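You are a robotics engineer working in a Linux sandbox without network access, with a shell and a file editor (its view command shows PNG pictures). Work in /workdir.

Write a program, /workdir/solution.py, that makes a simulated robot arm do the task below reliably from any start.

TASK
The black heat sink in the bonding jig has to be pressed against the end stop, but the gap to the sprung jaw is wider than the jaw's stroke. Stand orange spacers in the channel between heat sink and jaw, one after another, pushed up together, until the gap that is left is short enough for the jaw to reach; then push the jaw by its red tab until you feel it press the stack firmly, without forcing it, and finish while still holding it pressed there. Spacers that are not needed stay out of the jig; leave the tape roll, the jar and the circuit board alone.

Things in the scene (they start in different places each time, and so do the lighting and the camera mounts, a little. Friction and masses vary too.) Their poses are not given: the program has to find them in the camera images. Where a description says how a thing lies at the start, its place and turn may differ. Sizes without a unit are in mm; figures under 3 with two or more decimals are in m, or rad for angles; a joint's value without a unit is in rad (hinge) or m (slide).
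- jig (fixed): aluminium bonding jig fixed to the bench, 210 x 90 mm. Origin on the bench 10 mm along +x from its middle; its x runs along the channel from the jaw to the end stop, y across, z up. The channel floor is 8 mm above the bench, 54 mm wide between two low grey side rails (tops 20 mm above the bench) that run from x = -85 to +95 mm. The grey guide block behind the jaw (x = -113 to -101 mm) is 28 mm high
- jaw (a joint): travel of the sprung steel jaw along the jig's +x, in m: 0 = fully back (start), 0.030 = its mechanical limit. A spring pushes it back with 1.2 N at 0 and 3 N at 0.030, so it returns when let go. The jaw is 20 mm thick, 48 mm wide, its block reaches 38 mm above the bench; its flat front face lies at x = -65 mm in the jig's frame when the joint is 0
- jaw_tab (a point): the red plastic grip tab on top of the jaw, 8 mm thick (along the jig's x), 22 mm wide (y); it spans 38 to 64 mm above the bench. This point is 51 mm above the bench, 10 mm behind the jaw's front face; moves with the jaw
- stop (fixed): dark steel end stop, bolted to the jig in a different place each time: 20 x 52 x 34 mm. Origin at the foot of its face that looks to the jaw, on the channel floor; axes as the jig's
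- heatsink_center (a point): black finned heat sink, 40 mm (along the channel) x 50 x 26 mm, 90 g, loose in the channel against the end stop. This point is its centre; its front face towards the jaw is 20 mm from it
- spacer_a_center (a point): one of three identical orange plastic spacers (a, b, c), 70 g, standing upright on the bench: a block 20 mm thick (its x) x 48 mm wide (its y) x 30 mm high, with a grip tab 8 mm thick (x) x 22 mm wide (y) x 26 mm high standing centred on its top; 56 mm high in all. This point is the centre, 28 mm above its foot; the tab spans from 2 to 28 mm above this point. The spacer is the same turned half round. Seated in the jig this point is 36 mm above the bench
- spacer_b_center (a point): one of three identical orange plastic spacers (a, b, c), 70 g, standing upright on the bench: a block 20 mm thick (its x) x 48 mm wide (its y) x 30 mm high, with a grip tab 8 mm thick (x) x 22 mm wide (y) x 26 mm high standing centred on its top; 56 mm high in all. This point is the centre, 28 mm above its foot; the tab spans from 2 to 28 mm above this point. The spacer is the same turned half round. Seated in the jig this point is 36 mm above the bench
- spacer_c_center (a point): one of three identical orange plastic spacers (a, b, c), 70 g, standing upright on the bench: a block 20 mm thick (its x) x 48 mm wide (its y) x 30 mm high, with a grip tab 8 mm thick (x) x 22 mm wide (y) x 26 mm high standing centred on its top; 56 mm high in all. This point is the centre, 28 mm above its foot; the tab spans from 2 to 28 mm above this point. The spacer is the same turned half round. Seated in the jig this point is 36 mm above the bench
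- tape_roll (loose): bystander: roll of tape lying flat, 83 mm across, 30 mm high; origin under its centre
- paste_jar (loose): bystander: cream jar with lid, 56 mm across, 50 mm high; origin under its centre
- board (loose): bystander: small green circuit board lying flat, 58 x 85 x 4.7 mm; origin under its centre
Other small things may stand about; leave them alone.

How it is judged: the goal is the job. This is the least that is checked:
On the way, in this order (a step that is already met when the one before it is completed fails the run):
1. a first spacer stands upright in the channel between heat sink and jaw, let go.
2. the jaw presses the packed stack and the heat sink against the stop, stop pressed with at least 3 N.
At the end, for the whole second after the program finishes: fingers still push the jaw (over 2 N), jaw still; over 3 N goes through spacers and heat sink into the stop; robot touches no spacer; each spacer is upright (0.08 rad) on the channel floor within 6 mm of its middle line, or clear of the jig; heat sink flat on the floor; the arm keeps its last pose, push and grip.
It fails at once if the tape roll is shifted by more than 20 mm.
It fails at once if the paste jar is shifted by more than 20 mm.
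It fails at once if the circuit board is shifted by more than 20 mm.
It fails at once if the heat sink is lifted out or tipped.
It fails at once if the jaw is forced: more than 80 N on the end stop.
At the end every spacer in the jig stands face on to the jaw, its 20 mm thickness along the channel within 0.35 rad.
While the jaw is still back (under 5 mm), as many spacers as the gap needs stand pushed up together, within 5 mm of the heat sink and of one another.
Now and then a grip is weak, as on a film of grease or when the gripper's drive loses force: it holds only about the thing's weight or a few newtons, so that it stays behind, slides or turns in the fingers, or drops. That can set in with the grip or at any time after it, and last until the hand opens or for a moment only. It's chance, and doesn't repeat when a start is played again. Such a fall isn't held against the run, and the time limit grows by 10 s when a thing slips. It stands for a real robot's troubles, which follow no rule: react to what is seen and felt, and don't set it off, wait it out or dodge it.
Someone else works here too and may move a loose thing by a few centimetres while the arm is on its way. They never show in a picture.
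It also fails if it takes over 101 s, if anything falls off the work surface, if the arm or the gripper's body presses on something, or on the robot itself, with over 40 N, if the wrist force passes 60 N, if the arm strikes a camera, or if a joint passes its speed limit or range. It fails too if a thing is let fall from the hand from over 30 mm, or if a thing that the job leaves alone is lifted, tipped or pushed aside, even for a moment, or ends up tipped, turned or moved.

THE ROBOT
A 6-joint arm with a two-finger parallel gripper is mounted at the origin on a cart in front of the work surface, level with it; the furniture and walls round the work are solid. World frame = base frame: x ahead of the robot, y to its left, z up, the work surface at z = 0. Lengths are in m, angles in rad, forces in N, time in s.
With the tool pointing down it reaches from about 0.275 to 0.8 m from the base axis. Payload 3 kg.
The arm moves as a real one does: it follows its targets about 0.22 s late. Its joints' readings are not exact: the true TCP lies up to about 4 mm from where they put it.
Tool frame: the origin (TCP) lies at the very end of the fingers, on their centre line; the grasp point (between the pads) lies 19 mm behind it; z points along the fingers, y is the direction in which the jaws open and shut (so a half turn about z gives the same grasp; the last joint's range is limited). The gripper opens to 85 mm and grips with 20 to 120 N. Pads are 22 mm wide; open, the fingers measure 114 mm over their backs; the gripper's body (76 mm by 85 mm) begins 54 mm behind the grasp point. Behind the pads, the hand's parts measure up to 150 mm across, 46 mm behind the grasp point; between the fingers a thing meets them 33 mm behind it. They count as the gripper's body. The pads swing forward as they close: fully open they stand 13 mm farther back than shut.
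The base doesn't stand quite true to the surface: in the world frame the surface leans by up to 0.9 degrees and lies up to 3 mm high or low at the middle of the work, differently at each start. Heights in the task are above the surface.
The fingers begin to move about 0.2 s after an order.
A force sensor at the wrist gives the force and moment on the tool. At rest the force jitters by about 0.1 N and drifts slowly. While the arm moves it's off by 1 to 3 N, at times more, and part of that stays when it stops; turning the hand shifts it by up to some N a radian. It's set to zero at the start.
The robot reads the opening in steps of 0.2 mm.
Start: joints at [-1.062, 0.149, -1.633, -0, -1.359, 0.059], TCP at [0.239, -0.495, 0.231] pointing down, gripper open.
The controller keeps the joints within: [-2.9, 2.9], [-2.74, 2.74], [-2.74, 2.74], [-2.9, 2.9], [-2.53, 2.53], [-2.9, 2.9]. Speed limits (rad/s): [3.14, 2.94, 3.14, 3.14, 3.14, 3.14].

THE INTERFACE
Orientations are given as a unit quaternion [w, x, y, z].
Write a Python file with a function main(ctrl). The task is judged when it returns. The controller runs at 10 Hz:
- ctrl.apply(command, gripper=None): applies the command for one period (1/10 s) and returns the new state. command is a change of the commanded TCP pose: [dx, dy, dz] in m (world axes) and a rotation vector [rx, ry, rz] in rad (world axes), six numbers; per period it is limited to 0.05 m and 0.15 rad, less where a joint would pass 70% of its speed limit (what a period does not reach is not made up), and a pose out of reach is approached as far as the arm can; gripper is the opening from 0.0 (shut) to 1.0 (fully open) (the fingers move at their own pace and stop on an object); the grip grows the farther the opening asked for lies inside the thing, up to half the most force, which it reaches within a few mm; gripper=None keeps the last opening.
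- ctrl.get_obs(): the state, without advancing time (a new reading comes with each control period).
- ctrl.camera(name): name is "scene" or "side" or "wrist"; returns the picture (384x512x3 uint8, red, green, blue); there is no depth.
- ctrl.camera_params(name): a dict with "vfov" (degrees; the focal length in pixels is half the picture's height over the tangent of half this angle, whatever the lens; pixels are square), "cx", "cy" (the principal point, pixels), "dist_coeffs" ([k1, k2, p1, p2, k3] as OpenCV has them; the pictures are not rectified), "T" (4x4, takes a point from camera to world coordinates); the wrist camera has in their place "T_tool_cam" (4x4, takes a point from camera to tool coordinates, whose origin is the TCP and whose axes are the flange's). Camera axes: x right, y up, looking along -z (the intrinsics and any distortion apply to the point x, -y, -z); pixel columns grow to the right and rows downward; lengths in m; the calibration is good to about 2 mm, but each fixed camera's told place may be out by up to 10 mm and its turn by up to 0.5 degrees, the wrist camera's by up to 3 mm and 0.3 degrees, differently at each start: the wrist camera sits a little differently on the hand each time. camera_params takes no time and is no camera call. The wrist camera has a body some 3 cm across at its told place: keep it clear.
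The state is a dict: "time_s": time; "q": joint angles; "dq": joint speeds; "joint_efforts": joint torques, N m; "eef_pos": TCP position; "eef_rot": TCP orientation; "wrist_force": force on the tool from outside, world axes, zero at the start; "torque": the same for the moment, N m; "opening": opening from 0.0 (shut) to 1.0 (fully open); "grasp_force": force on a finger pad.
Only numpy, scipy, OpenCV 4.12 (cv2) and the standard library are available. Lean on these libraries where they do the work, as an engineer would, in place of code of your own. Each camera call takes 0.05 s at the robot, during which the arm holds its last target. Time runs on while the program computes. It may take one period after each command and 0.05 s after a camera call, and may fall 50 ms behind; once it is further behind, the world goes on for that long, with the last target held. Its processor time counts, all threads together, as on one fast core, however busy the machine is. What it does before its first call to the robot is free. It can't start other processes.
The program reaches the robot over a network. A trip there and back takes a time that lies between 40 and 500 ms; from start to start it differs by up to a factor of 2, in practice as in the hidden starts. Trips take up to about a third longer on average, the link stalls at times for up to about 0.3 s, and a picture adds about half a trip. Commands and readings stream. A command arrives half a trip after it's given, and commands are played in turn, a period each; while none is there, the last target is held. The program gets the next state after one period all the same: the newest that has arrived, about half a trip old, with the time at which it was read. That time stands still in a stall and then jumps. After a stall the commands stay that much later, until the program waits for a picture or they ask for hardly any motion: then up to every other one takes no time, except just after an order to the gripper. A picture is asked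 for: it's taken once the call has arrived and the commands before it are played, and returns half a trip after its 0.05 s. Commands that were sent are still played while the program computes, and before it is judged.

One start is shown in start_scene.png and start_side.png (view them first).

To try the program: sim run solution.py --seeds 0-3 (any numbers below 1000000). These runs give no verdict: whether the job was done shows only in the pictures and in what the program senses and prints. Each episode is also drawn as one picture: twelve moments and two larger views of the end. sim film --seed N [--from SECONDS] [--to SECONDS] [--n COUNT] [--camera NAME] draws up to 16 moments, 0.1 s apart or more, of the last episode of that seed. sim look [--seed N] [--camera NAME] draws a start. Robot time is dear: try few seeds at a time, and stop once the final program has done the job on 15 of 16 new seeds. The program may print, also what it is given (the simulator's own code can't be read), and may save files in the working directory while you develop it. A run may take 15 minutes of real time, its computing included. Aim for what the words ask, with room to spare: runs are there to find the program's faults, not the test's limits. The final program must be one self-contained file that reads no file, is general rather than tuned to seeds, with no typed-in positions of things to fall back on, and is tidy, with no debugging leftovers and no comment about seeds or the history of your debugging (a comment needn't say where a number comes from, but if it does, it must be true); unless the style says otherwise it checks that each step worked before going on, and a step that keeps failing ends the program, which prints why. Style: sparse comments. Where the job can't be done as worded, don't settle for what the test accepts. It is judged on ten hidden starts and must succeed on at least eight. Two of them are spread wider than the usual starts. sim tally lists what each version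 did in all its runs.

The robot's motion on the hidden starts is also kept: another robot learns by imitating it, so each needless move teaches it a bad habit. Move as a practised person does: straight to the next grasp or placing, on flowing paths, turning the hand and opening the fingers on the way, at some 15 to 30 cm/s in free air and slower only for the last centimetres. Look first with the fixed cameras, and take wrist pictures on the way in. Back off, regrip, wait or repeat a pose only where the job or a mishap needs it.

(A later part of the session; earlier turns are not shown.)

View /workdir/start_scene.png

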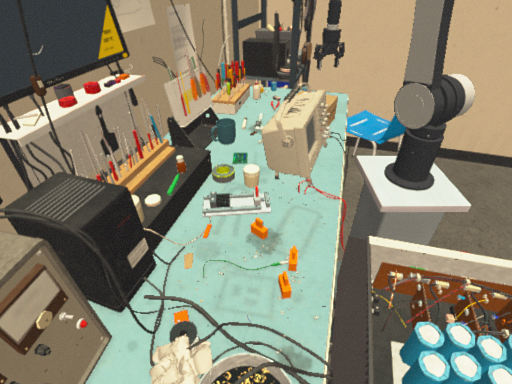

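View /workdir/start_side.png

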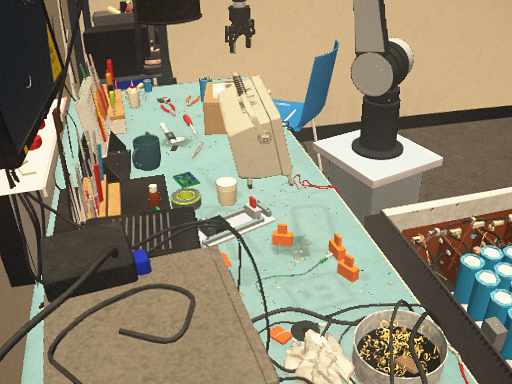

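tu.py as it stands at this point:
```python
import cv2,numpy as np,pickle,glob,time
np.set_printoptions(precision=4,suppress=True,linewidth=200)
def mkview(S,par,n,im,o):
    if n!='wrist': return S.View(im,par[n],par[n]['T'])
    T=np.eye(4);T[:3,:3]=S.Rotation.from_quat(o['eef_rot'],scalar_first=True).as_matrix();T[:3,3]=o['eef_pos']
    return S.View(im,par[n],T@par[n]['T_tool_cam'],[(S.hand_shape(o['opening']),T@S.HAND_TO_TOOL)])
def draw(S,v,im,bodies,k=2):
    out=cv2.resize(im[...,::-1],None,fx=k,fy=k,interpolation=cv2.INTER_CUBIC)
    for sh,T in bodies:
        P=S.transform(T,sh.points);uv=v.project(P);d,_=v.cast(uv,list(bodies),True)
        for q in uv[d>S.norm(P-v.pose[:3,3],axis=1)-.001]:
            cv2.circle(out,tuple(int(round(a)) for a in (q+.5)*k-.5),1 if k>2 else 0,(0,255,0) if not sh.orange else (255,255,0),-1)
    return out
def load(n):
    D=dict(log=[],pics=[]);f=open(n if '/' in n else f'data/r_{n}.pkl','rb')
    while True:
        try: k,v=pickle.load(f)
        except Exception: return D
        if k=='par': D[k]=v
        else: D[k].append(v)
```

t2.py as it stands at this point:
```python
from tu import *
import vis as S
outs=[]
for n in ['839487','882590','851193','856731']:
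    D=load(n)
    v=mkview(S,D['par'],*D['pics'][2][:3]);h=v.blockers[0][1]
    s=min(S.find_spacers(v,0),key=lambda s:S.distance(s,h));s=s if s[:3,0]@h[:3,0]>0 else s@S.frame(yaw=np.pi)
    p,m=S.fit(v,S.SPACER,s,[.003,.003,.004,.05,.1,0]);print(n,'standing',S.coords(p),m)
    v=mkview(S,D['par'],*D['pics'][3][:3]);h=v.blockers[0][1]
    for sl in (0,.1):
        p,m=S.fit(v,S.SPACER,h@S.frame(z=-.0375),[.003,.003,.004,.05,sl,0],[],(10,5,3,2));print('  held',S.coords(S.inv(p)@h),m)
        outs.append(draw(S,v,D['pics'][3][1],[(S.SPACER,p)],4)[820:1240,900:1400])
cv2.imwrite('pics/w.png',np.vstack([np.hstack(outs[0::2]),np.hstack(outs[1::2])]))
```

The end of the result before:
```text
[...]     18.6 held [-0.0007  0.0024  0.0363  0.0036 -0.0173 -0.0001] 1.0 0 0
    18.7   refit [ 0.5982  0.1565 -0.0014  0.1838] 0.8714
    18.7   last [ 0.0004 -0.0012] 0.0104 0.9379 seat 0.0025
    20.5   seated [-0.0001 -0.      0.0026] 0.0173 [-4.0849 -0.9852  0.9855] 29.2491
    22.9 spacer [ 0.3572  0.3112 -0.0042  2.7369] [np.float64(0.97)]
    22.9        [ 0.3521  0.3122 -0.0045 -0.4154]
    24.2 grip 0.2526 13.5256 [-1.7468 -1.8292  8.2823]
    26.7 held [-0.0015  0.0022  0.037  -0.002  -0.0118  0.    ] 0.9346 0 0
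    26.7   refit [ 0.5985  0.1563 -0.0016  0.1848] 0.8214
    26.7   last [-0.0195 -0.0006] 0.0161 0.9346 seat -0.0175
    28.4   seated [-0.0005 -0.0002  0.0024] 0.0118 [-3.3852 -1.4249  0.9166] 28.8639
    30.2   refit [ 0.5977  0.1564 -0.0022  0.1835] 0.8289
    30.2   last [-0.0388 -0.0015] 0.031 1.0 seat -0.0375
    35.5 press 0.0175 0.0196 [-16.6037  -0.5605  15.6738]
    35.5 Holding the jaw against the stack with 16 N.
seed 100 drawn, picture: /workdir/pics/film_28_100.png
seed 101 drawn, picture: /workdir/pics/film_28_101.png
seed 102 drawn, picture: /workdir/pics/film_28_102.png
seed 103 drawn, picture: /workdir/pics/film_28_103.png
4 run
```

```bash
cd /workdir; cat > t2.py <<'E'
from tu import *
import os
for n in sorted(glob.glob('data/r_*'),key=os.path.getmtime)[-4:]:
    D=load(n);c=D['pics'][0][2]['eef_pos']+np.cumsum([l[0][:3] for l in D['log']],axis=0);print(n,len(D['pics']),D['log'][-1][2]['time_s'])
    for nm,im,o,k in D['pics'][1:]:
        if o['grasp_force']<5: continue
        p=D['log'][k-1][2]
        print('  %.2f %.2f'%(p['time_s'],o['time_s']),((p['eef_pos']-c[k-1])*1000).round(1),((o['eef_pos']-c[k-1])*1000).round(1),o['dq'].round(3))
        if len(D['pics'])==5:
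            for j in range(k,k+26,2): s=D['log'][j][2];print('      %.2f'%s['time_s'],c[j],s['eef_pos'],s['q'][0].round(4),s['joint_efforts'][0].round(1),s['wrist_force'].round(1),round(s['opening'],2))
E
python t2.py
```

```text
data/r_486648.pkl 6 17.95
  9.56 9.81 [ 0.3  2.9 -0.5] [0.2 0.  0.4] [-0.005 -0.007 -0.006 -0.001  0.003 -0.01 ]
data/r_488518.pkl 5 19.4667
  10.38 10.66 [-1.9 16.2  0.4] [-0.2  1.6  0.5] [-0.024 -0.003 -0.01  -0.     0.005 -0.024]
      10.81 [0.5117 0.1332 0.0819] [0.5118 0.1341 0.084 ] 0.3167 -11.4 [-0.3 -0.3 -0.9] 0.25
      11.02 [0.511  0.1323 0.0737] [0.5118 0.1339 0.0832] 0.3163 -11.3 [-0.1 -0.3 -0.8] 0.25
      11.21 [0.5121 0.132  0.064 ] [0.5115 0.1325 0.0783] 0.3163 -9.4 [-1.3 -0.3 -0.2] 0.25
      11.41 [0.5141 0.1323 0.055 ] [0.5124 0.1319 0.0716] 0.3163 -8.4 [-0.7 -0.1  0.1] 0.25
      11.61 [0.5159 0.1324 0.0494] [0.5147 0.1323 0.0635] 0.3163 -9.2 [-0.8 -0.5 -0.8] 0.25
      11.81 [0.5178 0.1326 0.0468] [0.5148 0.1323 0.0533] 0.3163 -11.3 [-0.4 -0.4  0.3] 0.25
      12.02 [0.5185 0.1327 0.0463] [0.5145 0.1322 0.0472] 0.3163 -14.6 [-0.5 -0.  -0.4] 0.25
      12.21 [0.5185 0.1327 0.0463] [0.5154 0.1317 0.0453] 0.3148 -12.3 [-1.2  0.7 -0.8] 0.25
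      12.41 [0.5185 0.1327 0.0463] [0.5174 0.1319 0.0461] 0.3141 -11.6 [-3.2 -0.6 -0.4] 0.25
      12.61 [0.5185 0.1327 0.0463] [0.5176 0.132  0.0462] 0.3141 -11.2 [-5.1 -2.  -0.4] 0.25
      12.81 [0.5185 0.1327 0.0463] [0.5177 0.132  0.0463] 0.3141 -11.2 [-5.7 -2.4 -0.2] 0.25
      13.02 [0.518  0.1326 0.0613] [0.5194 0.1326 0.0472] 0.3141 -10.7 [-0.5 -0.3 -0.1] 0.43
      13.22 [0.5173 0.1339 0.0825] [0.5183 0.1322 0.0501] 0.3141 -6.4 [-0.3 -0.5 -0.3] 0.43
data/r_490532.pkl 7 26.9083
  9.55 9.79 [-0.4  2.5  0.6] [0.  0.2 0.5] [-0.002 -0.003 -0.003 -0.001  0.002 -0.004]
  17.54 17.76 [-0.4  3.5  0.7] [-0.1  0.5  0.5] [-0.008 -0.005 -0.004  0.     0.003 -0.016]
data/r_489845.pkl 9 35.525
  9.99 10.17 [-0.6  2.8  0.9] [-0.3  0.8  0.6] [-0.006  0.001  0.002 -0.    -0.    -0.008]
  18.15 18.62 [-1.3  6.7  0.5] [-0.1  0.3  0.5] [-0.002 -0.002  0.001 -0.001  0.001 -0.003]
  26.44 26.66 [-0.4  2.   1.2] [-0.1  0.4  0.7] [-0.003  0.001  0.002 -0.001 -0.002 -0.007]
```

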